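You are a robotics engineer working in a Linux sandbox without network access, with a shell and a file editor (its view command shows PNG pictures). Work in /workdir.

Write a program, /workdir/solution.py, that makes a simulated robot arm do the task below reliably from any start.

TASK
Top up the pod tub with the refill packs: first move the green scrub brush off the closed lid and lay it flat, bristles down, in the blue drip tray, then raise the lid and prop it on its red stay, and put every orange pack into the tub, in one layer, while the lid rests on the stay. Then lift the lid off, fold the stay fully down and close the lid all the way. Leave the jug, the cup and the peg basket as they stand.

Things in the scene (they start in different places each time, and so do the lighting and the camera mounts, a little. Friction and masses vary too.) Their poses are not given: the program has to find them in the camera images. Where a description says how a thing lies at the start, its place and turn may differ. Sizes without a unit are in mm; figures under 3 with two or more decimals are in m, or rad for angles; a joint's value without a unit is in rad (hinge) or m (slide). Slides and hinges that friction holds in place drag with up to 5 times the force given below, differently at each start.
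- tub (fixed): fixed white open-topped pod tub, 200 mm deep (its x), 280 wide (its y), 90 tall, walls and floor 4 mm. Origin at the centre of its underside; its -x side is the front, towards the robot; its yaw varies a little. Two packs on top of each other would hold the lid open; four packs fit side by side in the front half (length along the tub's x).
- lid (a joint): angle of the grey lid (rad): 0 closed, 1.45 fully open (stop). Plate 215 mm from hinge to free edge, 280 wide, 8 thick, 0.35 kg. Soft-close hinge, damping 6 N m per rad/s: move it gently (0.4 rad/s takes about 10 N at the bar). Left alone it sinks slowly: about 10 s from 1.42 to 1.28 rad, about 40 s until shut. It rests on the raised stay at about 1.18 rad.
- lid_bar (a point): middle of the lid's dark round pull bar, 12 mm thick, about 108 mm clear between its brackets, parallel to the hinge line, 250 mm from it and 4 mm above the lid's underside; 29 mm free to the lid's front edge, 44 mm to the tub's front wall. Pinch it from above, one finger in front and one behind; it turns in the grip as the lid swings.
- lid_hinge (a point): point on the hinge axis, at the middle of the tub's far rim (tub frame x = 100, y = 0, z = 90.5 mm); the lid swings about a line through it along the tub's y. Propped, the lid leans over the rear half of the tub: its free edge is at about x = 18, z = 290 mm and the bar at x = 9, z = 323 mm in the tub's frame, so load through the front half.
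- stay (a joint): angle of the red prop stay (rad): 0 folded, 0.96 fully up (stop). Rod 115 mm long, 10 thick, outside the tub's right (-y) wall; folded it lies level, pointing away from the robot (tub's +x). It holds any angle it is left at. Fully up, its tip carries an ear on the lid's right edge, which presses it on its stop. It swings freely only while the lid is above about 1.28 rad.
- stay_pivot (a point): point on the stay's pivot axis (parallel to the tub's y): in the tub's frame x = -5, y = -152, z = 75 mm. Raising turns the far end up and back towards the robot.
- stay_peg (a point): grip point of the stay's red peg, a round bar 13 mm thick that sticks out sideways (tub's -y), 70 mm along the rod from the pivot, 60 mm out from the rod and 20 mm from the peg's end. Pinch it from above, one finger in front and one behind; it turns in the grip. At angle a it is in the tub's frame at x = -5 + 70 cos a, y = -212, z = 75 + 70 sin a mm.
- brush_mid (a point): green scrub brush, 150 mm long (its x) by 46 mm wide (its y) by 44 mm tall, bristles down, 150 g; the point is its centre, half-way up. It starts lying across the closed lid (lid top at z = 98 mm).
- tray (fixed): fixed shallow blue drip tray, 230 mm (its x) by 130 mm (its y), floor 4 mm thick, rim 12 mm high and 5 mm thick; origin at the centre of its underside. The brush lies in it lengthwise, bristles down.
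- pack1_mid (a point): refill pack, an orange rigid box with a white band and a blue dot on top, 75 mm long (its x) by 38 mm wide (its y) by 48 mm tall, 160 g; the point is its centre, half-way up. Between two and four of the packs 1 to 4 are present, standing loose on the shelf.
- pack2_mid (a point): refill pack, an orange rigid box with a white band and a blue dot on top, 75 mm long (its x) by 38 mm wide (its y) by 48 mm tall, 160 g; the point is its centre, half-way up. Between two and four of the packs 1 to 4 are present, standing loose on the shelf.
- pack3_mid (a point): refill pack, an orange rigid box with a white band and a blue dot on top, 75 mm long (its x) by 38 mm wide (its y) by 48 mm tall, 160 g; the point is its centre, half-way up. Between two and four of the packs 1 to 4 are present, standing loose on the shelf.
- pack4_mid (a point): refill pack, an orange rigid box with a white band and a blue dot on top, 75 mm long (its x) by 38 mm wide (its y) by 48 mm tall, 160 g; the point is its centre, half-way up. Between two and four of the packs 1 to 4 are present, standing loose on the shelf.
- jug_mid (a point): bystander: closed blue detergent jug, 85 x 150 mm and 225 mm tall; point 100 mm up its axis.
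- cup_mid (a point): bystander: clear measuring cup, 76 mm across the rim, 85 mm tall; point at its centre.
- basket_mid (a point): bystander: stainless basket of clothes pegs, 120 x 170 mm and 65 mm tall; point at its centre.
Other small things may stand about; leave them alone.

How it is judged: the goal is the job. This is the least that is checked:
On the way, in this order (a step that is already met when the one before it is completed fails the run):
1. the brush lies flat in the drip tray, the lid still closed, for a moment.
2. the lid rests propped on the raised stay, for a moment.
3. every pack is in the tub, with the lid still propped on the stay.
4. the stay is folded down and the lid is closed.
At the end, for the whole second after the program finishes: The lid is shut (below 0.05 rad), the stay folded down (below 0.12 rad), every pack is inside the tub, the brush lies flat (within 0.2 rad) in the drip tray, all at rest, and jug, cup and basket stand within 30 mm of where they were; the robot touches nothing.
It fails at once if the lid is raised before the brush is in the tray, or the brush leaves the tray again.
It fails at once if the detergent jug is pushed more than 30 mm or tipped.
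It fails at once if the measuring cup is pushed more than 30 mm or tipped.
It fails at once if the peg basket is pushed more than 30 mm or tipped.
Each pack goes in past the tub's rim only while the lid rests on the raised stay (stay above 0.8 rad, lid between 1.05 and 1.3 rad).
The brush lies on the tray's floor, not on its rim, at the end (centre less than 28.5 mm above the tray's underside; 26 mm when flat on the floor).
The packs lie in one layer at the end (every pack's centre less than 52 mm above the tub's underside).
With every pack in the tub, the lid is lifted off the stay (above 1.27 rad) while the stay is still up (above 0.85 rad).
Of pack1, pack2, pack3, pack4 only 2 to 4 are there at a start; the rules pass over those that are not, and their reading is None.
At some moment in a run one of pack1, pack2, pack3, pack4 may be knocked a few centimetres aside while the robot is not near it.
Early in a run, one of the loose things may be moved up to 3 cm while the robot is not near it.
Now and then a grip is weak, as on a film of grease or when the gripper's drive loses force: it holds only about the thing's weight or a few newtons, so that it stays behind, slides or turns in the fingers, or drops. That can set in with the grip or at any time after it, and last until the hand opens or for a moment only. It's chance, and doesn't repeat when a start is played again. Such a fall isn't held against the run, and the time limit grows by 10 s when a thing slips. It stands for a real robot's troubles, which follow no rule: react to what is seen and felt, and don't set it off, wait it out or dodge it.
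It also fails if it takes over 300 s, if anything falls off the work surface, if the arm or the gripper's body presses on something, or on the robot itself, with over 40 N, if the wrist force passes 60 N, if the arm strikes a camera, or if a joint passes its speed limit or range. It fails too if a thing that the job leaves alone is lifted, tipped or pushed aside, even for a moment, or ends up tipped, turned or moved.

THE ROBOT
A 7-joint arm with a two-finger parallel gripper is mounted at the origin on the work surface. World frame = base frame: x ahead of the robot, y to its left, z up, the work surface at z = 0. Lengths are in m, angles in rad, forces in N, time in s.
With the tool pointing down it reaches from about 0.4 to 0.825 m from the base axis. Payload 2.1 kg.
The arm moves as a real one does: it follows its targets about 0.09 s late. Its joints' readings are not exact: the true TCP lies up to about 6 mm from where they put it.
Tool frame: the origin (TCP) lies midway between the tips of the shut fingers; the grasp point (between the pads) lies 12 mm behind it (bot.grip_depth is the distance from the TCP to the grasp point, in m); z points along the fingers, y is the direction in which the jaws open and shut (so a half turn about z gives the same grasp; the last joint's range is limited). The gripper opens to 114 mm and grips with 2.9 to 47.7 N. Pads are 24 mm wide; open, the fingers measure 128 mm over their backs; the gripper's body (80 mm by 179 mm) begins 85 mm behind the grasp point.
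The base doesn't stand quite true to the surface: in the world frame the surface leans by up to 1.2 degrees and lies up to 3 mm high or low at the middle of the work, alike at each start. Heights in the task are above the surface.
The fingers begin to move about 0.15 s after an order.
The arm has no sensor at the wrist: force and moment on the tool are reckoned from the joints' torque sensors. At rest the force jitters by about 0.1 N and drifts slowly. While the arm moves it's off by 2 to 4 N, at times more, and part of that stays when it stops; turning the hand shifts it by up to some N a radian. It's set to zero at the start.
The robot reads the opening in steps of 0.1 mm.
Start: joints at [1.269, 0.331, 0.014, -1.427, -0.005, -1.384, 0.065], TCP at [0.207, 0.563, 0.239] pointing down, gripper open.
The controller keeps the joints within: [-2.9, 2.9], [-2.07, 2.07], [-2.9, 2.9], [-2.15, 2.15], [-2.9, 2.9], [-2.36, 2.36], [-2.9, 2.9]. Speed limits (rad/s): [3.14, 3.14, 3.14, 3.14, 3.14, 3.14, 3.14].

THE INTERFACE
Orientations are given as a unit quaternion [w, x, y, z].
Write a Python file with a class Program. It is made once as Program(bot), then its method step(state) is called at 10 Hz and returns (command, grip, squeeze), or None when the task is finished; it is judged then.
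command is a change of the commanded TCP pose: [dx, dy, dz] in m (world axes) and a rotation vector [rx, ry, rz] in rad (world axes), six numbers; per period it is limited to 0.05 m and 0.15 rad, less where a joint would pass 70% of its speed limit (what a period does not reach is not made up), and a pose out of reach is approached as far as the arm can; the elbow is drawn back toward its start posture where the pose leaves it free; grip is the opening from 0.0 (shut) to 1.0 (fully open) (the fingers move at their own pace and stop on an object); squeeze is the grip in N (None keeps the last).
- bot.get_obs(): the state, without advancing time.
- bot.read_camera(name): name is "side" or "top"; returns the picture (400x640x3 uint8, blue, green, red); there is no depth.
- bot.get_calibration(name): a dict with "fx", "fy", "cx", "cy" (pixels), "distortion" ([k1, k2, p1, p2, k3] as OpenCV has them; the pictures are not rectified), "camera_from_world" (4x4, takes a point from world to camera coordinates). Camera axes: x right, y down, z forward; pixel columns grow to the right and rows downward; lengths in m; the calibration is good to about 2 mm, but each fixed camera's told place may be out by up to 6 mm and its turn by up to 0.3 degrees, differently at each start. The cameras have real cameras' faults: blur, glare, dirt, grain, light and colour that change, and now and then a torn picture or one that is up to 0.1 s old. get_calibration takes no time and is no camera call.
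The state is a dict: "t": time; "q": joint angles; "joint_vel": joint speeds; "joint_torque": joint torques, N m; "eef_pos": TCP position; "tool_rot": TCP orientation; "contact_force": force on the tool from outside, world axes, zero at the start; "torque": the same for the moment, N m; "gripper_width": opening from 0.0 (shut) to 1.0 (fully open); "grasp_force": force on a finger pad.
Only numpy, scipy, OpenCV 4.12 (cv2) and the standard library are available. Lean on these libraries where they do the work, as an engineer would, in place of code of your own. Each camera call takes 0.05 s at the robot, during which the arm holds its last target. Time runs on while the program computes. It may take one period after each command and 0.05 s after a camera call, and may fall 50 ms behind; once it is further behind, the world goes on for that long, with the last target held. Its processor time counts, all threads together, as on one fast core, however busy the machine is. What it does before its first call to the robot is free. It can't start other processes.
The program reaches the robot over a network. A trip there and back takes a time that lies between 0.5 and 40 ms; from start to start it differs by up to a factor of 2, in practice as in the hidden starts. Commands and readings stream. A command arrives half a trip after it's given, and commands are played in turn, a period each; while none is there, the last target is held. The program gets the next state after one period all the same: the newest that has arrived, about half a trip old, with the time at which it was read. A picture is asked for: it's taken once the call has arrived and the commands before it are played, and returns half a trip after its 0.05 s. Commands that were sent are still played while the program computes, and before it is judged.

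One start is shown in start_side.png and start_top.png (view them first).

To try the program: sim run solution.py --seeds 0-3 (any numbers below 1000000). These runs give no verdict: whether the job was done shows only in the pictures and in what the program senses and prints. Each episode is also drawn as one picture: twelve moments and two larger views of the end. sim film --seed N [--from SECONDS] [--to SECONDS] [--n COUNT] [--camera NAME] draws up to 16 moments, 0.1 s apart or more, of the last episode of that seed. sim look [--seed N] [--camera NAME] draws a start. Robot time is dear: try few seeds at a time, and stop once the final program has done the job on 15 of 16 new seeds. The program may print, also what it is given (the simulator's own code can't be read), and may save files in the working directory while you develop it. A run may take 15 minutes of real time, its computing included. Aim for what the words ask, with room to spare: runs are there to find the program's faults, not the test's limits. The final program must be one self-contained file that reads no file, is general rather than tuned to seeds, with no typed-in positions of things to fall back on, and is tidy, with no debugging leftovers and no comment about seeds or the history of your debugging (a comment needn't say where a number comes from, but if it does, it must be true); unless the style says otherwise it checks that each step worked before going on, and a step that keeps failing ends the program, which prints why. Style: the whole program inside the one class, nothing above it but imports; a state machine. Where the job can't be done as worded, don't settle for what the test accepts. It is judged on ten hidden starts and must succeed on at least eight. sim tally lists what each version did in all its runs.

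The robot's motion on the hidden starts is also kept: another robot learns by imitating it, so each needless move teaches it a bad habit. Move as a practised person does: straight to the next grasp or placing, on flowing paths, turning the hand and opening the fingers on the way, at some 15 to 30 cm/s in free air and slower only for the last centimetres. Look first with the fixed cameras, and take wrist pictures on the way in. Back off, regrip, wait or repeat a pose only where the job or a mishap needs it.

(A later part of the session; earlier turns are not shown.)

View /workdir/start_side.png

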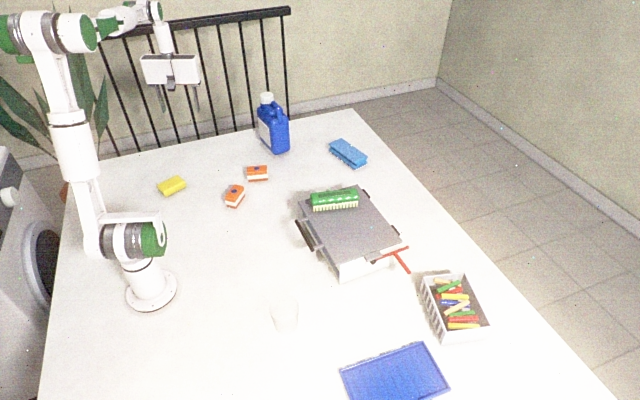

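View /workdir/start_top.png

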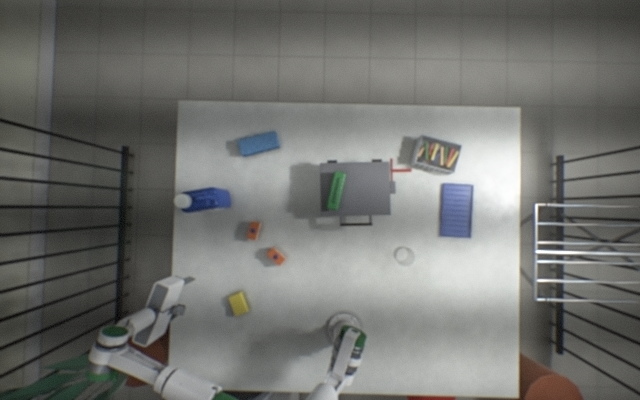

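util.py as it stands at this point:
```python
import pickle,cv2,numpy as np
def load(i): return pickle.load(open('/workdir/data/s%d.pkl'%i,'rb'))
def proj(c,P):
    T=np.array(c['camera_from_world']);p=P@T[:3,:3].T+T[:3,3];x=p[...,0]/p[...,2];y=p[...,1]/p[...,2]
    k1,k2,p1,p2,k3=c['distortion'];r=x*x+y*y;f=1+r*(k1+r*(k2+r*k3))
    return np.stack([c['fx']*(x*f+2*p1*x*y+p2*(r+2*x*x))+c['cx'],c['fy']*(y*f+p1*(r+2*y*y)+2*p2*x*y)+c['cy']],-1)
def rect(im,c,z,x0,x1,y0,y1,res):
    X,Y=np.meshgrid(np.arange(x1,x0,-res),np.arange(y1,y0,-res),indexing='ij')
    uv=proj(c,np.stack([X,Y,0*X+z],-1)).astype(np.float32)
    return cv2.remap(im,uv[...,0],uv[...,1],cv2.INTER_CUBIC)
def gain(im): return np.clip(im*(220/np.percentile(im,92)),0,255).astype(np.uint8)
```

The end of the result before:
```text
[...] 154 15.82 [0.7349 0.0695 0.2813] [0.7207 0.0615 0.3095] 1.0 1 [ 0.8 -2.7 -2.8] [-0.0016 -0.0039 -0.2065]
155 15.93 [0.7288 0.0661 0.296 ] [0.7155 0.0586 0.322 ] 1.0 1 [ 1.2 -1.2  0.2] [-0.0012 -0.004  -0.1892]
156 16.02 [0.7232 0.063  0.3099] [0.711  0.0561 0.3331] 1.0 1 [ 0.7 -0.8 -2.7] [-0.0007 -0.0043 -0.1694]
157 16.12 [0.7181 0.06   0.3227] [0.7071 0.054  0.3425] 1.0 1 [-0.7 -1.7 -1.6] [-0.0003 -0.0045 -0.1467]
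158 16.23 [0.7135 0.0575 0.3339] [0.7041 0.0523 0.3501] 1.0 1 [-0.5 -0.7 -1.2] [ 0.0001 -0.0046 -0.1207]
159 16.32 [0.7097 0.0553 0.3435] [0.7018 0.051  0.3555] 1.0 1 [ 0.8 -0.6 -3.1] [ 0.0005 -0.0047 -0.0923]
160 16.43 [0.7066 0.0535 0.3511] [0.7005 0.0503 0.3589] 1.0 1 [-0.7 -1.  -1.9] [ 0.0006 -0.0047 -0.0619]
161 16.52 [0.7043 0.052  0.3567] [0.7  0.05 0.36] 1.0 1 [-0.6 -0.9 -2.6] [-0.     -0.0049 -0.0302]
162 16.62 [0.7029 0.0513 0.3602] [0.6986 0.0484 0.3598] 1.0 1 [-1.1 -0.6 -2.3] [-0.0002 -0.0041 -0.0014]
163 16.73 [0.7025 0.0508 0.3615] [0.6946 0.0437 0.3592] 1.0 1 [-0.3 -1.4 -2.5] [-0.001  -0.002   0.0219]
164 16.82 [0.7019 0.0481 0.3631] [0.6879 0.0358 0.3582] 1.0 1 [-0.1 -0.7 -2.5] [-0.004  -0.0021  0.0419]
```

```bash
cd /workdir; cat > p_head.py <<'E'
import itertools

import cv2
import numpy as np
from scipy.optimize import least_squares
from scipy.spatial.transform import Rotation


class Program:
    """Tops up the pod tub.

    A state machine: each state is a generator method that yields one command
    per period and returns the name of the next state.

    Lengths are in m, in a frame like the world's whose z = 0 is the work
    surface. A thing's pose is (x, y, yaw). A hand pose is (x, y, z, yaw, lean)
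    of the fingertips; lean tips the wrist about the jaw axis, to the tool's -x.
    """

    class Failure(Exception):
        """The job can't go on; the message says why."""

    # The work surface in the world frame, measured by touching it with the fingertips:
    # z = SURFACE[0] + SURFACE[1] * x + SURFACE[2] * y.
    SURFACE = (-0.0096, 0.0140, 0.0038)

    # Sizes from the task's description.
    HINGE = np.array([0.100, 0.0, 0.0905])
    PIVOT = np.array([-0.005, -0.152, 0.075])
    BAR_RADIUS, PEG_RADIUS, PEG_Y = 0.250, 0.070, -0.212
    LID_PROPPED, STAY_UP = 1.18, 0.96
    RIM, LID_TOP, FLOOR = 0.090, 0.098, 0.004
    BRUSH = (0.150, 0.046, 0.044)
    JUG = (0.085, 0.150, 0.225)
    PACK = {"upright": (0.075, 0.038, 0.048), "side": (0.075, 0.048, 0.038), "end": (0.048, 0.038, 0.075)}

E
cat > p_vis.py <<'E'
    # ------------------------------------------------------------------ geometry

    @staticmethod
    def turn(yaw):
        c, s = np.cos(yaw), np.sin(yaw)
        return np.array([[c, -s, 0.0], [s, c, 0.0], [0.0, 0.0, 1.0]])

    def place(self, pose, points):
        """Points of a thing's own frame in the surface frame."""
        return np.asarray(points) @ self.turn(pose[2]).T + [pose[0], pose[1], 0.0]

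    def in_tub_frame(self, xy):
        return (self.turn(-self.tub[2]) @ [xy[0] - self.tub[0], xy[1] - self.tub[1], 0.0])[:2]

    @staticmethod
    def corners(x, y, z):
        return np.array(list(itertools.product(x, y, z)), float)

    def block(self, size, base=0.0):
        return self.corners((-size[0] / 2, size[0] / 2), (-size[1] / 2, size[1] / 2), (base, base + size[2]))

    def on_lid(self, angle, points):
        """Points given as (distance from the hinge, y, height over the underside) in the tub's frame."""
        c, s = np.cos(angle), np.sin(angle)
        return np.asarray(points) @ np.array([[-c, 0, s], [0, 1, 0], [s, 0, c]]) + self.HINGE

    def on_stay(self, angle, points):
        """Points given as (distance along the rod, y from the rod, height over it) in the tub's frame."""
        c, s = np.cos(angle), np.sin(angle)
        return np.asarray(points) @ np.array([[c, 0, s], [0, 1, 0], [-s, 0, c]]) + self.PIVOT

    def bar_point(self, angle):
        return self.place(self.tub, self.on_lid(angle, [self.BAR_RADIUS, 0.0, 0.004]))

    def peg_point(self, angle):
        return self.place(self.tub, self.on_stay(angle, [self.PEG_RADIUS, self.PEG_Y - self.PIVOT[1], 0.0]))

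    # ------------------------------------------------------------------ pictures

    def calibrate(self, name):
        cal = self.bot.get_calibration(name)
        pose = np.array(cal["camera_from_world"], float)
        return {"R": pose[:3, :3] @ self.surface.as_matrix(),
                "t": pose[:3, :3] @ self.surface_origin + pose[:3, 3],
                "f": np.array([cal["fx"], cal["fy"]]), "c": np.array([cal["cx"], cal["cy"]]),
                "distortion": np.array(cal["distortion"], float)}

    @staticmethod
    def project(cam, points):
        p = np.asarray(points) @ cam["R"].T + cam["t"]
        x, y = p[..., 0] / p[..., 2], p[..., 1] / p[..., 2]
        k1, k2, p1, p2, k3 = cam["distortion"]
        r = np.minimum(x * x + y * y, 1.2)
        radial = 1 + r * (k1 + r * (k2 + r * k3))
        return np.stack([x * radial + 2 * p1 * x * y + p2 * (r + 2 * x * x),
                         y * radial + p1 * (r + 2 * y * y) + 2 * p2 * x * y], -1) * cam["f"] + cam["c"]

    def overhead(self, view, image, z, step):
        """A picture resampled on the level z over the arm's reach, and the grid's (x, y)."""
        grid = np.stack(np.meshgrid(np.arange(0.15, 0.92, step), np.arange(-0.72, 0.72, step), [z], indexing="ij"), -1)
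        uv = self.project(view["cam"], grid[:, :, 0]).astype(np.float32)
        return cv2.remap(image, uv, None, cv2.INTER_LINEAR, borderMode=cv2.BORDER_REPLICATE), grid[:, :, 0, :2]

    def develop(self, name, picture):
        """Colour maps of a picture, white-balanced on the work surface."""
        view = {"cam": self.cams[name], "seen": np.ones(picture.shape[:2], np.uint8)}
        image = picture.astype(np.float32)
        table = self.overhead(view, image, 0.0, 0.02)[0].reshape(-1, 3)
        white = np.median(table[table.sum(1) >= np.median(table.sum(1))], 0)
        b, g, r = cv2.split(image / np.maximum(white, 1).astype(np.float32))
        total = cv2.blur(b + g + r, (3, 3)) + 0.15
        view.update(orange=r - (g + b) / 2, green=g - (r + b) / 2, blue=b - (r + g) / 2,
                    dark=-np.sqrt((b + g + r) / 3), greenness=(g - np.maximum(r, b)) / total,
                    blueness=(b - np.maximum(r, g)) / total, redness=(r - np.maximum(g, b)) / total)
        return view

    def look(self, name):
        """Take a picture and mark the pixels that the arm hides."""
        view = self.develop(name, self.bot.read_camera(name))
        self.hide(view, self.arm_shapes())
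        return view

    def hide(self, view, shapes):
        for shape in shapes:
            hull = cv2.convexHull(np.round(self.project(view["cam"], shape)).astype(np.int32))
            cv2.fillConvexPoly(view["seen"], hull, 0)

    def draw(self, cam, shapes, origin, size):
        """Paint convex shapes, each (points, level), back to front, as softly as a camera shows them."""
        canvas = np.zeros((size[1] * 4, size[0] * 4), np.uint8)
        uv = self.project(cam, np.vstack([points for points, _ in shapes]))
        uv = np.round(((uv - origin) * 4 + 1.5) * 16).astype(np.int32)
        start = 0
        for points, level in shapes:
            cv2.fillConvexPoly(canvas, cv2.convexHull(uv[start:start + len(points)]), int(255 * level), shift=4)
            start += len(points)
        small = cv2.resize(canvas, tuple(size), interpolation=cv2.INTER_AREA)
        return cv2.GaussianBlur(small.astype(np.float32) / 255, (0, 0), 0.8)

    def comparer(self, view, channel, shapes, margin=4):
        """A function that compares shapes with the picture around `shapes`; None if too little is in sight.

        It returns the difference of the two, each scaled to length 1. Brightness is
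        compared by its edges only, so that shadows don't matter.
        """
        uv = self.project(view["cam"], np.vstack([points for points, _ in shapes]))
        low = np.maximum(np.floor(uv.min(0)).astype(int) - margin, 0)
        high = np.minimum(np.ceil(uv.max(0)).astype(int) + margin + 1, view["seen"].shape[::-1])
        if (high - low).min() < 2 * margin + 3:
            return None
        window, size = np.s_[low[1]:high[1], low[0]:high[0]], (high - low).tolist()
        outline = self.draw(view["cam"], [(points, 1) for points, _ in shapes], low, size) > 0.3
        near = cv2.dilate(outline.astype(np.uint8), np.ones((2 * margin - 1,) * 2, np.uint8)) > 0
        use = near & (view["seen"][window] > 0)
        if (use & outline).sum() < 0.4 * outline.sum() or use.sum() < 30:
            return None

        def unit(image):
            if channel == "dark":
                image = cv2.GaussianBlur(image, (0, 0), 0.7) - cv2.GaussianBlur(image, (0, 0), 2.0)
            values = image[use] - image[use].mean()
            return values / (np.linalg.norm(values) + 1e-9)

        seen = unit(view[channel][window])
        return lambda trial: unit(self.draw(view["cam"], trial, low, size)) - seen

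    def fit(self, cues, pose, rounds=(7, 4)):
        """Fit a pose to cues, each (view, channel, pose -> shapes). Returns the pose and its correlation."""
        pose, score = np.array(pose, float), 0.0
        unit = np.array([0.002, 0.002, 0.04])
        for margin in rounds:
            terms = [(self.comparer(view, channel, model(pose), margin), model) for view, channel, model in cues]
            terms = [term for term in terms if term[0]]
            if not terms:
                return pose, 0.0

            def residual(p):
                return np.concatenate([compare(model(p)) for compare, model in terms]).astype(float)

            def jacobian(p):
                return np.stack([(residual(p + d / 2) - residual(p - d / 2)) / d.sum() for d in np.diag(unit)], 1)

            result = least_squares(lambda u: residual(pose + u * unit), np.zeros(3),
                                   lambda u: jacobian(pose + u * unit) * unit, max_nfev=6, ftol=3e-3)
            pose, score = pose + result.x * unit, 1 - result.cost / len(terms)
        return pose, score

    def blobs(self, view, channel, level, z, min_area):
        """(pose, length, width) of each patch of a colour, taken to lie at the height z."""
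        step = 0.004
        image, grid = self.overhead(view, cv2.blur(view[channel], (3, 3)) * view["seen"], z, step)
        found = []
        for contour in cv2.findContours((image > level).astype(np.uint8), cv2.RETR_EXTERNAL, cv2.CHAIN_APPROX_NONE)[0]:
            if cv2.contourArea(contour) * step ** 2 >= min_area:
                (x, y), (a, b), angle = cv2.minAreaRect(grid[contour[:, 0, 1], contour[:, 0, 0]].astype(np.float32))
                found.append((np.array([x, y, np.radians(angle + 90 * (a < b))]), max(a, b), min(a, b)))
        return found

    # ------------------------------------------------------------------ how the things look

    def lid_shapes(self, tub, angle):
        parts = [(self.corners((0.0, 0.215), (-0.140, 0.140), (0.0, 0.008)), 0.55),
                 (self.corners((0.245, 0.255), (-0.064, 0.064), (-0.001, 0.009)), 1.0)]
        return [(self.place(tub, self.on_lid(angle, points)), level) for points, level in parts]

    def stay_shapes(self, tub, angle):
        parts = [self.corners((0.030, 0.118), (-0.004, 0.004), (-0.004, 0.004)),
                 self.corners((0.065, 0.075), (-0.080, 0.0), (-0.005, 0.005))]
        return [(self.place(tub, self.on_stay(angle, points)), 1.0) for points in parts]

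    def brush_shapes(self, pose, base):
        """The brush's green back."""
        return [(self.place(pose, self.block((0.147, 0.043, 0.022), base + 0.021)), 1.0)]

    def tray_shapes(self, pose):
        return [(self.place(pose, self.block((0.230, 0.130, 0.012))), 1.0)]

    def jug_shapes(self, pose):
        return [(self.place(pose, self.block((0.078, 0.140, 0.175))), 1.0)]

    def pack_shapes(self, cam, pose, rest, base):
        """An orange box less those parts of its white band and its blue dot that face the camera."""
        axes = {"upright": [0, 1, 2], "side": [0, 2, 1], "end": [2, 1, 0]}[rest]
        centre = np.array([0.0, 0.0, base + self.PACK[rest][2] / 2])
        eye = (self.turn(-pose[2]) @ (-cam["t"] @ cam["R"] - [pose[0], pose[1], 0.0]) - centre)[axes]
        x, y, z = np.array(self.PACK["upright"]) / 2
        band = (-0.012, 0.006) if rest == "upright" else (-0.009, 0.009)
        parts = [(self.corners((-x, x), (-y, y), (-z, z)), 1.0)]
        if abs(eye[0]) > x:
            parts.append((self.corners([np.sign(eye[0]) * x], (-y, y), band), 0.0))
        if abs(eye[1]) > y:
            parts.append((self.corners((-x, x), [np.sign(eye[1]) * y], band), 0.0))
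        if rest == "upright":
            ring = np.arange(8) * np.pi / 4
            parts.append((np.stack([0.0115 * np.cos(ring), 0.0115 * np.sin(ring), np.full(8, z)], 1), 0.0))
        return [(self.place(pose, points[:, axes] + centre), level) for points, level in parts]

    # ------------------------------------------------------------------ finding the things

    def find_tub(self, top, side):
        """Find the shut tub in both views, and shift the cameras so that they agree on it."""
        step, half = 0.005, 38
        image, grid = self.overhead(top, top["dark"], self.LID_TOP, step)

        def edges(a):
            return cv2.GaussianBlur(a, (0, 0), 0.8) - cv2.GaussianBlur(a, (0, 0), 2.5)

        image, best = edges(image), (-1.0, None)
        for yaw in np.arange(-0.6, 0.61, 0.05):
            template = np.zeros((2 * half + 1,) * 2, np.float32)
            for points, level in self.lid_shapes((0.0, 0.0, yaw), 0.0):
                hull = cv2.convexHull(np.round((points[:, 1::-1] / step + half) * 16).astype(np.int32))
                cv2.fillConvexPoly(template, hull, level, shift=4)
            _, score, _, (col, row) = cv2.minMaxLoc(cv2.matchTemplate(image, edges(template), cv2.TM_CCOEFF_NORMED))
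            if score > best[0]:
                best = (score, [*grid[row + half, col + half], yaw])
        fits = [self.fit([(view, "dark", lambda p: self.lid_shapes(p, 0.0)),
                          (view, "orange", lambda p: self.stay_shapes(p, 0.0))], best[1]) for view in (top, side)]
        (from_top, top_score), (from_side, side_score) = fits
        self.dbg('tub', from_top, top_score, (from_side - from_top) * 1000, side_score, best[0])
        if top_score < 0.45:
            return None
        if side_score < 0.45 or np.linalg.norm((from_side - from_top)[:2]) > 0.025:
            return from_top
        tub = 0.6 * from_top + 0.4 * from_side
        self.shift_camera("top", (tub - from_top)[:2])
        self.shift_camera("side", (tub - from_side)[:2])
        return tub

    def shift_camera(self, name, xy):
        self.cams[name]["t"] = self.cams[name]["t"] - self.cams[name]["R"][:, :2] @ xy

    def find_tray_and_jug(self, top, side):
        """Both are blue; the tray is the patch that is flat in both views, the jug the one that is tall."""
        trays, jugs = [], []
        for pose, length, width in self.blobs(top, "blueness", 0.07, 0.008, 0.012):
            if abs(length - 0.230) < 0.04 and abs(width - 0.130) < 0.03:
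                score = self.fit([(view, "blue", self.tray_shapes) for view in (top, side)], pose, (5,))[1]
                trays.append((self.fit([(top, "blue", self.tray_shapes)], pose, (4,))[0], score))
        tray, score = max(trays, key=lambda found: found[1], default=(None, 0.0))
        self.dbg('tray', tray, score)
        if score < 0.7:
            return None, None
        for pose, _, _ in self.blobs(top, "blueness", 0.10, 0.09, 0.006):
            if np.linalg.norm((pose - tray)[:2]) > 0.1:
                cues = [(view, "blue", self.jug_shapes) for view in (top, side)]
                jugs.append(self.fit(cues, pose + [0, 0, np.pi / 2], (9, 5)))
        jug, score = max(jugs, key=lambda found: found[1], default=(None, 0.0))
        self.dbg('jug', jug, [round(j[1], 2) for j in jugs])
        return tray, (jug if score > 0.6 else None)

    def find_brush(self, views, bases):
        """The brush's (pose, base height, score): the best fit to any green patch of the first view."""
        best = (None, 0.0, 0.0)
        for base in bases:
            for pose, length, width in self.blobs(views[0], "greenness", 0.05, base + 0.035, 0.002):
                if 0.10 < length < 0.22 and width < 0.085:
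                    cues = [(view, "green", lambda p: self.brush_shapes(p, base)) for view in views]
                    pose, score = self.fit(cues, pose, (5,))
                    if score > best[2]:
                        best = (pose, base, score)
        return best

    def find_packs(self, top, rests=("upright",)):
        """The packs in a top view, each a dict of pose, rest (which face is down), base height and score."""
        step, half = 0.004, 13
        orange = np.clip(cv2.blur(top["redness"], (2, 2)) / 0.12, 0, 1) * top["seen"]
        image, grid = self.overhead(top, orange, 0.045, step)
        yaws = np.arange(12) * np.pi / 12
        u, v = np.mgrid[-half:half + 1, -half:half + 1] * step
        response = []
        for yaw in yaws:
            along, across = abs(u * np.cos(yaw) + v * np.sin(yaw)), abs(v * np.cos(yaw) - u * np.sin(yaw))
            inside, around = (along < 0.038) & (across < 0.020), (along < 0.047) & (across < 0.029)
            kernel = inside / inside.sum() - 0.5 * (around & ~inside) / (around & ~inside).sum()
            response.append(cv2.filter2D(image, -1, kernel.astype(np.float32)))
        strength, which = np.max(response, 0), np.argmax(response, 0)
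        guesses = []
        while len(guesses) < 8 and strength.max() > 0.22:
            row, col = np.unravel_index(strength.argmax(), strength.shape)
            guesses.append((np.array([*grid[row, col], yaws[which[row, col]]]), strength.max()))
            local = (grid - grid[row, col]) @ self.turn(guesses[-1][0][2])[:2, :2]
            strength[(abs(local[..., 0]) < 0.052) & (abs(local[..., 1]) < 0.034)] = 0
        packs = []
        for guess, st in guesses:
            view = dict(top, seen=top["seen"].copy())
            self.hide(view, [self.place(other, self.block((0.070, 0.034, 0.048)))
                             for other, _ in guesses if other is not guess])
            base = self.FLOOR if self.inside_tub(guess) else 0.0
            fits = []
            for rest in rests:
                pose, score = self.fit([(view, "orange", lambda p: self.pack_shapes(top["cam"], p, rest, base))], guess, (4,))
                fits.append({"pose": pose, "rest": rest, "base": base, "score": score})
            pack = max(fits, key=lambda found: found["score"])
            self.dbg('  cand', pack["pose"], round(st, 2), [round(f["score"], 2) for f in fits])
            if pack["score"] > 0.8:
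                packs.append(pack)
        return packs

    def inside_tub(self, xy):
        return bool(np.all(abs(self.in_tub_frame(xy)) < [0.096, 0.136]))
E
cat > tvis.py <<'E'
from util import *
import time,sys
np.set_printoptions(precision=3,suppress=True,linewidth=200)
cv2.setNumThreads(1)
exec(open('p_head.py').read()+open('p_vis.py').read())
class B:
    def __init__(s,d): s.d=d
    def get_calibration(s,n): return s.d['cal'][n]
out=[]
for i in range(12):
    d=load(i);p=Program();p.bot=B(d);p.dbg=print
    a,b,c=p.SURFACE;p.surface=Rotation.from_rotvec([c,-b,0]);p.surface_origin=np.array([0,0,a])
    p.cams={n:p.calibrate(n) for n in('top','side')}
    print('--',i);t=[time.time()]
    top,side=[p.develop(n,d['img'][n][0]) for n in('top','side')];t.append(time.time())
    p.tub=p.find_tub(top,side);t.append(time.time())
    tray,jug=p.find_tray_and_jug(top,side);t.append(time.time())
    br=p.find_brush([top,side],[.098]);t.append(time.time());print('brush',br,p.find_brush([top],[.098]),p.find_brush([side],[.098]))
    t.append(time.time());pk=p.find_packs(top,('upright','side','end'));t.append(time.time())
    print(np.diff(t),[(p.in_tub_frame(k['pose']),round(np.hypot(*k['pose'][:2]),3)) for k in pk])
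    for n,sl in(('top',np.s_[110:300,150:510]),('side',np.s_[90:280,180:540])):
        im=cv2.resize(gain(d['img'][n][0]),None,fx=2.5,fy=2.5,interpolation=cv2.INTER_CUBIC)
        sh=p.lid_shapes(p.tub,0)+p.stay_shapes(p.tub,0)+p.tray_shapes(tray)+(p.jug_shapes(jug) if jug is not None else [])+p.brush_shapes(br[0],br[1])
        for k in pk: sh+=p.pack_shapes(p.cams[n],k['pose'],k['rest'],0)
        for s,_ in sh: cv2.polylines(im,[cv2.convexHull(((p.project(p.cams[n],s)*2.5+.75)*16).astype(np.int32))],True,(0,255,255),1,cv2.LINE_AA,4)
        out.append(im[int(sl[0].start*2.5):int(sl[0].stop*2.5),int(sl[1].start*2.5):int(sl[1].stop*2.5)])
cv2.imwrite('/tmp/a.png',np.vstack([np.hstack(out[2*i:2*i+2]) for i in(4,7,8,9)]))
E
python3 tvis.py
```

View /tmp/a.png

```text
-- 0
tub [ 0.595  0.05  -0.102] 0.6745235912651805 [-7.432 -2.567  3.413] 0.7152605124161009 0.5085554718971252
tray [ 0.459 -0.441  2.888] 0.9664778474374677
jug [0.474 0.624 2.865] [np.float64(0.82)]
brush (array([0.548, 0.017, 1.08 ]), 0.098, np.float64(0.9462664251172932)) (array([0.547, 0.016, 1.07 ]), 0.098, np.float64(0.9411238207587856)) (array([0.548, 0.018, 1.086]), 0.098, np.float64(0.953645450412353))
  cand [0.34  0.309 2.861] 0.7 [np.float64(0.97), np.float64(0.49), np.float64(0.83)]
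  cand [0.555 0.326 2.752] 0.46 [np.float64(0.94), np.float64(0.49), np.float64(0.64)]
  cand [ 0.712 -0.398  2.573] 0.43 [np.float64(0.7), np.float64(0.14), np.float64(0.62)]
  cand [0.222 0.06  1.005] 0.42 [np.float64(0.63), np.float64(0.11), np.float64(0.47)]
  cand [0.548 0.467 2.279] 0.41 [np.float64(0.93), np.float64(0.5), np.float64(0.83)]
  cand [ 0.639 -0.152  1.478] 0.39 [np.float64(0.63), np.float64(0.21), np.float64(0.46)]
  cand [ 0.743 -0.325 -0.29 ] 0.33 [np.float64(0.54), np.float64(0.08), np.float64(0.34)]
  cand [0.24  0.084 1.079] 0.27 [np.float64(0.85), np.float64(0.23), np.float64(0.7)]
[0.161 0.121 0.09  0.021 0.028 0.583] [(array([-0.276,  0.234]), np.float64(0.46)), (array([-0.065,  0.272]), np.float64(0.643)), (array([-0.086,  0.412]), np.float64(0.72)), (array([-0.354, -0.   ]), np.float64(0.254))]
-- 1
tub [0.571 0.077 0.083] 0.6374561076168807 [2.653 1.322 1.926] 0.4121627368733838 0.5384469628334045
tray [ 0.419 -0.435  0.023] 0.9112403534842319
jug [0.524 0.595 3.46 ] [np.float64(0.71)]
brush (array([ 0.554, -0.007,  2.167]), 0.098, np.float64(0.9014423675429393)) (array([ 0.552, -0.   ,  2.177]), 0.098, np.float64(0.9674664260554047)) (array([ 0.556, -0.015,  2.173]), 0.098, np.float64(0.9239626251996728))
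  cand [0.425 0.457 1.377] 0.7 [0.0, np.float64(0.65), np.float64(0.91)]
  cand [0.378 0.268 2.359] 0.69 [np.float64(0.95), np.float64(0.51), np.float64(0.87)]
  cand [ 0.702 -0.372  2.505] 0.52 [np.float64(0.72), np.float64(0.36), np.float64(0.66)]
  cand [ 0.731 -0.296 -0.342] 0.43 [np.float64(0.54), np.float64(0.22), np.float64(0.27)]
  cand [ 0.652 -0.108  1.543] 0.41 [np.float64(0.65), np.float64(0.26), np.float64(0.49)]
  cand [0.408 0.42  1.702] 0.24 [np.float64(0.54), np.float64(0.52), np.float64(0.38)]
  cand [0.426 0.492 1.395] 0.22 [np.float64(0.26), np.float64(0.54), np.float64(0.49)]
[0.123 0.165 0.113 0.025 0.029 0.478] [(array([-0.114,  0.39 ]), np.float64(0.624)), (array([-0.177,  0.206]), np.float64(0.463))]
-- 2
tub [ 0.611  0.052 -0.085] 0.7635449225124886 [-0.725  6.864  8.647] 0.7747123648824998 0.6304123997688293
tray [ 0.379 -0.461  2.965] 0.9678031506690227
jug [0.508 0.545 3.005] [np.float64(0.85)]
brush (array([0.542, 0.087, 2.363]), 0.098, np.float64(0.9434104797526004)) (array([0.542, 0.087, 2.359]), 0.098, np.float64(0.9699741897544414)) (array([0.541, 0.086, 2.36 ]), 0.098, np.float64(0.9168266056600625))
  cand [0.306 0.352 0.788] 0.74 [np.float64(0.95), np.float64(0.51), np.float64(0.69)]
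  cand [ 0.455  0.385 -0.003] 0.74 [np.float64(0.96), np.float64(0.47), np.float64(0.69)]
  cand [0.464 0.289 0.115] 0.73 [np.float64(0.95), np.float64(0.55), np.float64(0.73)]
  cand [ 0.689 -0.41  -0.207] 0.6 [np.float64(0.67), np.float64(0.36), np.float64(0.52)]
  cand [0.238 0.076 1.   ] 0.41 [np.float64(0.57), np.float64(0.11), np.float64(0.39)]
  cand [ 0.692 -0.331  0.011] 0.38 [np.float64(0.51), np.float64(0.23), np.float64(0.34)]
  cand [ 0.662 -0.14   1.571] 0.37 [np.float64(0.59), np.float64(0.21), np.float64(0.44)]
  cand [0.434 0.287 0.049] 0.24 [np.float64(0.1), np.float64(0.39), np.float64(0.33)]
[0.045 0.121 0.067 0.022 0.028 0.545] [(array([-0.328,  0.272]), np.float64(0.466)), (array([-0.182,  0.317]), np.float64(0.596)), (array([-0.165,  0.222]), np.float64(0.547))]
-- 3
tub [0.601 0.096 0.014] 0.6748966271461566 [-0.075 -0.424  1.883] 0.724907919830614 0.5614081025123596
tray [ 0.476 -0.319  3.146] 0.9514381779686562
jug [0.534 0.559 3.065] [np.float64(0.53), np.float64(0.82)]
brush (array([0.578, 0.064, 1.913]), 0.098, np.float64(0.9502955633777739)) (array([0.578, 0.064, 1.915]), 0.098, np.float64(0.970415548692252)) (array([0.578, 0.064, 1.911]), 0.098, np.float64(0.9308305896598003))
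  cand [0.473 0.297 1.569] 0.7 [np.float64(0.95), np.float64(0.51), np.float64(0.81)]
  cand [0.628 0.333 1.892] 0.68 [np.float64(0.96), np.float64(0.51), np.float64(0.79)]
  cand [0.222 0.055 1.009] 0.41 [np.float64(0.65), np.float64(0.08), np.float64(0.52)]
  cand [ 0.726 -0.436 -0.011] 0.4 [np.float64(0.56), np.float64(0.33), np.float64(0.52)]
  cand [ 0.67  -0.096  1.564] 0.4 [np.float64(0.64), np.float64(0.31), np.float64(0.47)]
  cand [ 0.735 -0.358 -0.037] 0.3 [np.float64(0.5), np.float64(0.1), np.float64(0.39)]
  cand [0.24  0.081 0.835] 0.27 [np.float64(0.84), np.float64(0.27), np.float64(0.74)]
  cand [0.472 0.268 1.49 ] 0.26 [np.float64(0.4), np.float64(0.56), np.float64(0.22)]
[0.027 0.123 0.099 0.017 0.028 0.522] [(array([-0.126,  0.204]), np.float64(0.558)), (array([0.03 , 0.237]), np.float64(0.711)), (array([-0.362, -0.009]), np.float64(0.253))]
-- 4
tub [ 0.573  0.115 -0.096] 0.7680819448768421 [-0.478 -0.794  9.15 ] 0.7512779587152697 0.5750202536582947
tray [ 0.486 -0.356  3.129] 0.9431754343803466
jug [0.465 0.604 3.008] [np.float64(0.85)]
brush (array([0.542, 0.17 , 1.393]), 0.098, np.float64(0.967182412352708)) (array([0.542, 0.17 , 1.392]), 0.098, np.float64(0.9761667142891595)) (array([0.543, 0.17 , 1.393]), 0.098, np.float64(0.9595502041366053))
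  cand [0.416 0.381 2.912] 0.71 [np.float64(0.96), np.float64(0.51), np.float64(0.76)]
  cand [0.519 0.431 0.628] 0.7 [np.float64(0.96), np.float64(0.48), np.float64(0.8)]
  cand [0.639 0.307 0.108] 0.7 [np.float64(0.95), np.float64(0.51), np.float64(0.81)]
  cand [0.531 0.319 0.087] 0.7 [np.float64(0.94), np.float64(0.51), np.float64(0.77)]
  cand [ 0.741 -0.436 -0.19 ] 0.42 [np.float64(0.69), np.float64(0.34), np.float64(0.55)]
  cand [0.219 0.062 0.98 ] 0.37 [np.float64(0.6), np.float64(0.16), np.float64(0.43)]
  cand [0.583 0.319 2.862] 0.35 [np.float64(0.47), np.float64(0.36), np.float64(0.46)]
  cand [ 0.624 -0.08   1.576] 0.34 [np.float64(0.59), np.float64(0.05), np.float64(0.41)]
[0.039 0.108 0.064 0.018 0.027 0.529] [(array([-0.181,  0.25 ]), np.float64(0.564)), (array([-0.083,  0.31 ]), np.float64(0.675)), (array([0.048, 0.197]), np.float64(0.709)), (array([-0.06,  0.2 ]), np.float64(0.62))]
-- 5
tub [ 0.578  0.071 -0.057] 0.6767394983376915 [-0.355  3.341 25.33 ] 0.7856309561160886 0.5553134083747864
tray [ 0.407 -0.493  3.004] 0.9716738304982218
jug [0.394 0.632 3.058] [np.float64(0.86)]
brush (array([0.579, 0.065, 1.294]), 0.098, np.float64(0.9653678741574261)) (array([0.578, 0.064, 1.292]), 0.098, np.float64(0.9753190989162771)) (array([0.58 , 0.066, 1.296]), 0.098, np.float64(0.961057919881139))
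  cand [0.414 0.389 2.355] 0.7 [np.float64(0.96), np.float64(0.55), np.float64(0.87)]
  cand [0.593 0.364 2.569] 0.7 [np.float64(0.96), np.float64(0.53), np.float64(0.75)]
  cand [0.459 0.265 0.919] 0.68 [np.float64(0.96), np.float64(0.47), np.float64(0.78)]
  cand [0.523 0.491 1.609] 0.66 [np.float64(0.94), np.float64(0.43), np.float64(0.9)]
  cand [ 0.699 -0.385 -0.16 ] 0.57 [np.float64(0.65), np.float64(0.32), np.float64(0.53)]
  cand [ 0.707 -0.304 -0.045] 0.42 [np.float64(0.55), np.float64(0.02), np.float64(0.34)]
  cand [ 0.634 -0.124  1.571] 0.33 [np.float64(0.68), np.float64(0.1), np.float64(0.49)]
  cand [0.225 0.067 0.899] 0.3 [np.float64(0.58), np.float64(0.19), np.float64(0.41)]
[0.039 0.115 0.074 0.015 0.025 0.493] [(array([-0.178,  0.309]), np.float64(0.568)), (array([0.002, 0.292]), np.float64(0.696)), (array([-0.128,  0.187]), np.float64(0.53)), (array([-0.074,  0.416]), np.float64(0.717))]
-- 6
tub [ 0.574 -0.002 -0.015] 0.596629794705307 [4.745 7.678 3.471] 0.7418039691049325 0.3848124146461487
tray [ 0.507 -0.362  0.175] 0.9642899926746098
jug [0.496 0.579 3.079] [np.float64(0.81)]
brush (array([ 0.52 , -0.036,  1.823]), 0.098, np.float64(0.9507145564117505)) (array([ 0.52 , -0.036,  1.826]), 0.098, np.float64(0.9697449946518862)) (array([ 0.521, -0.037,  1.815]), 0.098, np.float64(0.9356474393907522))
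  cand [0.335 0.265 0.14 ] 0.74 [np.float64(0.96), np.float64(0.47), np.float64(0.76)]
  cand [0.573 0.301 0.33 ] 0.72 [np.float64(0.95), np.float64(0.61), np.float64(0.78)]
  cand [ 0.744 -0.36  -0.301] 0.62 [np.float64(0.7), np.float64(0.21), np.float64(0.52)]
  cand [ 0.641 -0.207  1.455] 0.56 [np.float64(0.72), np.float64(0.43), np.float64(0.59)]
  cand [ 0.755 -0.281 -0.134] 0.42 [np.float64(0.61), np.float64(0.22), np.float64(0.36)]
  cand [ 0.639 -0.247  1.569] 0.27 [np.float64(0.46), np.float64(0.16), np.float64(0.61)]
  cand [ 0.672 -0.179  0.104] 0.26 [np.float64(0.64), np.float64(0.64), np.float64(0.34)]
  cand [0.554 0.278 1.655] 0.24 [np.float64(0.13), np.float64(0.36), np.float64(0.3)]
[0.027 0.127 0.078 0.019 0.028 0.551] [(array([-0.244,  0.26 ]), np.float64(0.428)), (array([-0.007,  0.3  ]), np.float64(0.647))]
-- 7
tub [ 0.569  0.137 -0.056] 0.7392080058723833 [-3.246  6.302 13.033] 0.7506578361414463 0.5298736691474915
tray [ 0.505 -0.355  3.031] 0.9713829762957957
jug [0.461 0.625 3.021] [np.float64(0.84)]
brush (array([0.549, 0.192, 3.155]), 0.098, np.float64(0.9474022418954439)) (array([0.548, 0.192, 3.155]), 0.098, np.float64(0.9663107095400517)) (array([0.55 , 0.191, 3.152]), 0.098, np.float64(0.9294901801236797))
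  cand [0.452 0.485 1.253] 0.72 [np.float64(0.95), np.float64(0.55), np.float64(0.81)]
  cand [0.318 0.349 0.545] 0.71 [np.float64(0.96), np.float64(0.53), np.float64(0.64)]
  cand [0.437 0.347 0.331] 0.69 [np.float64(0.95), np.float64(0.45), np.float64(0.7)]
  cand [ 0.757 -0.366  0.378] 0.52 [np.float64(0.64), np.float64(0.37), np.float64(0.44)]
  cand [ 0.626 -0.052  1.571] 0.41 [np.float64(0.59), np.float64(0.04), np.float64(0.38)]
  cand [0.221 0.061 1.065] 0.39 [np.float64(0.59), np.float64(-0.01), np.float64(0.45)]
  cand [ 0.727 -0.293  0.407] 0.38 [np.float64(0.51), np.float64(0.07), np.float64(0.38)]
  cand [0.438 0.443 1.657] 0.32 [np.float64(0.23), np.float64(0.21), np.float64(0.35)]
[0.018 0.119 0.065 0.021 0.029 0.516] [(array([-0.134,  0.338]), np.float64(0.662)), (array([-0.26 ,  0.196]), np.float64(0.472)), (array([-0.141,  0.2  ]), np.float64(0.558))]
-- 8
tub [0.571 0.121 0.051] 0.6772462664382044 [-2.589 -5.255  8.009] 0.7352941796328781 0.4894072413444519
tray [ 0.316 -0.39   3.014] 0.9555759855544297
jug [0.517 0.575 3.185] [np.float64(0.53), np.float64(0.79)]
brush (array([0.542, 0.056, 2.201]), 0.098, np.float64(0.9474001605323854)) (array([0.542, 0.056, 2.205]), 0.098, np.float64(0.9679799595243834)) (array([0.543, 0.055, 2.191]), 0.098, np.float64(0.9255600393420499))
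  cand [0.427 0.344 1.056] 0.75 [np.float64(0.96), np.float64(0.48), np.float64(0.79)]
  cand [0.562 0.352 1.309] 0.73 [0.0, 0.0, 0.0]
  cand [ 0.725 -0.374 -0.132] 0.46 [np.float64(0.7), np.float64(0.17), np.float64(0.55)]
  cand [ 0.646 -0.068  1.573] 0.41 [np.float64(0.61), np.float64(0.23), np.float64(0.47)]
  cand [ 0.723 -0.293  0.012] 0.35 [np.float64(0.53), np.float64(0.25), np.float64(0.41)]
  cand [0.556 0.321 1.556] 0.24 [np.float64(0.4), np.float64(0.52), np.float64(0.18)]
  cand [ 0.607  0.363 -0.062] 0.23 [np.float64(0.27), np.float64(0.36), np.float64(0.51)]
  cand [0.568 0.403 1.478] 0.22 [np.float64(0.19), np.float64(0.46), np.float64(0.48)]
[0.037 0.123 0.104 0.02  0.027 0.501] [(array([-0.13 ,  0.232]), np.float64(0.548))]
-- 9
tub [0.613 0.047 0.046] 0.6848709147271568 [  3.152  10.088 -64.097] 0.4130324259440491 0.4923829138278961
tray [ 0.451 -0.383  2.918] 0.9482917648163112
jug [0.52  0.585 3.139] [np.float64(0.78)]
brush (array([0.59 , 0.053, 2.766]), 0.098, np.float64(0.9096584629405278)) (array([0.597, 0.051, 2.765]), 0.098, np.float64(0.9676352724744712)) (array([0.585, 0.053, 2.783]), 0.098, np.float64(0.9226174314321545))
  cand [0.625 0.279 0.304] 0.71 [np.float64(0.97), np.float64(0.5), np.float64(0.82)]
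  cand [0.372 0.332 2.344] 0.7 [np.float64(0.96), np.float64(0.52), np.float64(0.88)]
  cand [0.469 0.454 2.813] 0.7 [np.float64(0.96), np.float64(0.53), np.float64(0.74)]
  cand [0.504 0.335 1.359] 0.7 [np.float64(0.97), np.float64(0.47), np.float64(0.86)]
  cand [ 0.725 -0.379 -0.052] 0.53 [np.float64(0.69), np.float64(0.22), np.float64(0.5)]
  cand [ 0.693 -0.141  1.682] 0.37 [np.float64(0.62), np.float64(0.2), np.float64(0.45)]
  cand [ 0.718 -0.297 -0.026] 0.33 [np.float64(0.5), np.float64(0.27), np.float64(0.36)]
  cand [0.232 0.066 0.986] 0.32 [np.float64(0.58), np.float64(0.08), np.float64(0.43)]
[0.035 0.165 0.084 0.025 0.026 0.544] [(array([0.022, 0.23 ]), np.float64(0.684)), (array([-0.228,  0.295]), np.float64(0.498)), (array([-0.126,  0.413]), np.float64(0.652)), (array([-0.096,  0.293]), np.float64(0.605))]
-- 10
tub [ 0.616 -0.061 -0.078] 0.6748538262144979 [-0.886 10.103  9.909] 0.715470395851638 0.4361951947212219
tray [ 0.407 -0.336  3.057] 0.9558655293339046
jug [0.537 0.588 2.753] [np.float64(0.8)]
brush (array([ 0.594, -0.   ,  2.122]), 0.098, np.float64(0.9510938058524278)) (array([0.593, 0.   , 2.126]), 0.098, np.float64(0.9777564761218734)) (array([ 0.593, -0.001,  2.134]), 0.098, np.float64(0.9236746986168778))
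  cand [0.407 0.349 0.794] 0.7 [np.float64(0.97), np.float64(0.54), np.float64(0.77)]
  cand [0.592 0.319 1.337] 0.69 [np.float64(0.96), np.float64(0.51), np.float64(0.86)]
  cand [ 0.665 -0.259  1.567] 0.5 [np.float64(0.54), np.float64(0.2), np.float64(0.38)]
  cand [ 0.711 -0.406 -0.345] 0.46 [np.float64(0.66), np.float64(0.44), np.float64(0.54)]
  cand [0.222 0.064 1.047] 0.39 [np.float64(0.65), np.float64(0.21), np.float64(0.52)]
  cand [ 0.696 -0.233  0.18 ] 0.33 [np.float64(0.61), np.float64(0.46), np.float64(0.4)]
  cand [ 0.727 -0.327 -0.233] 0.26 [np.float64(0.41), np.float64(-0.03), np.float64(0.12)]
  cand [0.24  0.09  0.973] 0.26 [np.float64(0.86), np.float64(0.26), np.float64(0.75)]
[0.05  0.173 0.106 0.021 0.027 0.605] [(array([-0.237,  0.389]), np.float64(0.536)), (array([-0.05 ,  0.373]), np.float64(0.673)), (array([-0.385,  0.119]), np.float64(0.256))]
-- 11
tub [ 0.563 -0.091 -0.1  ] 0.7308799702651176 [ 7.267  5.158 14.593] 0.7867808941834509 0.6108961701393127
tray None 0.0
brush (array([ 0.603, -0.042,  1.786]), 0.098, np.float64(0.9515491764421606)) (array([ 0.602, -0.042,  1.795]), 0.098, np.float64(0.9712555722663707)) (array([ 0.605, -0.041,  1.778]), 0.098, np.float64(0.9428840779141621))
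  cand [0.371 0.428 0.068] 0.68 [np.float64(0.95), np.float64(0.49), np.float64(0.73)]
  cand [0.498 0.153 0.657] 0.63 [np.float64(0.96), np.float64(0.53), np.float64(0.76)]
  cand [0.229 0.075 0.989] 0.25 [np.float64(0.56), np.float64(0.16), np.float64(0.36)]
  cand [ 0.715 -0.442 -0.223] 0.22 [np.float64(0.59), np.float64(0.54), np.float64(0.56)]
[0.054 0.122 0.006 0.018 0.029 0.409] [(array([-0.242,  0.496]), np.float64(0.567)), (array([-0.091,  0.234]), np.float64(0.52))]
Traceback (most recent call last):
  File "/workdir/tvis.py", line 23, in <module>
    sh=p.lid_shapes(p.tub,0)+p.stay_shapes(p.tub,0)+p.tray_shapes(tray)+(p.jug_shapes(jug) if jug is not None else [])+p.brush_shapes(br[0],br[1])
                                                    ~~~~~~~~~~~~~^^^^^^
  File "<string>", line 212, in tray_shapes
  File "<string>", line 46, in place
TypeError: 'NoneType' object is not subscriptable
```

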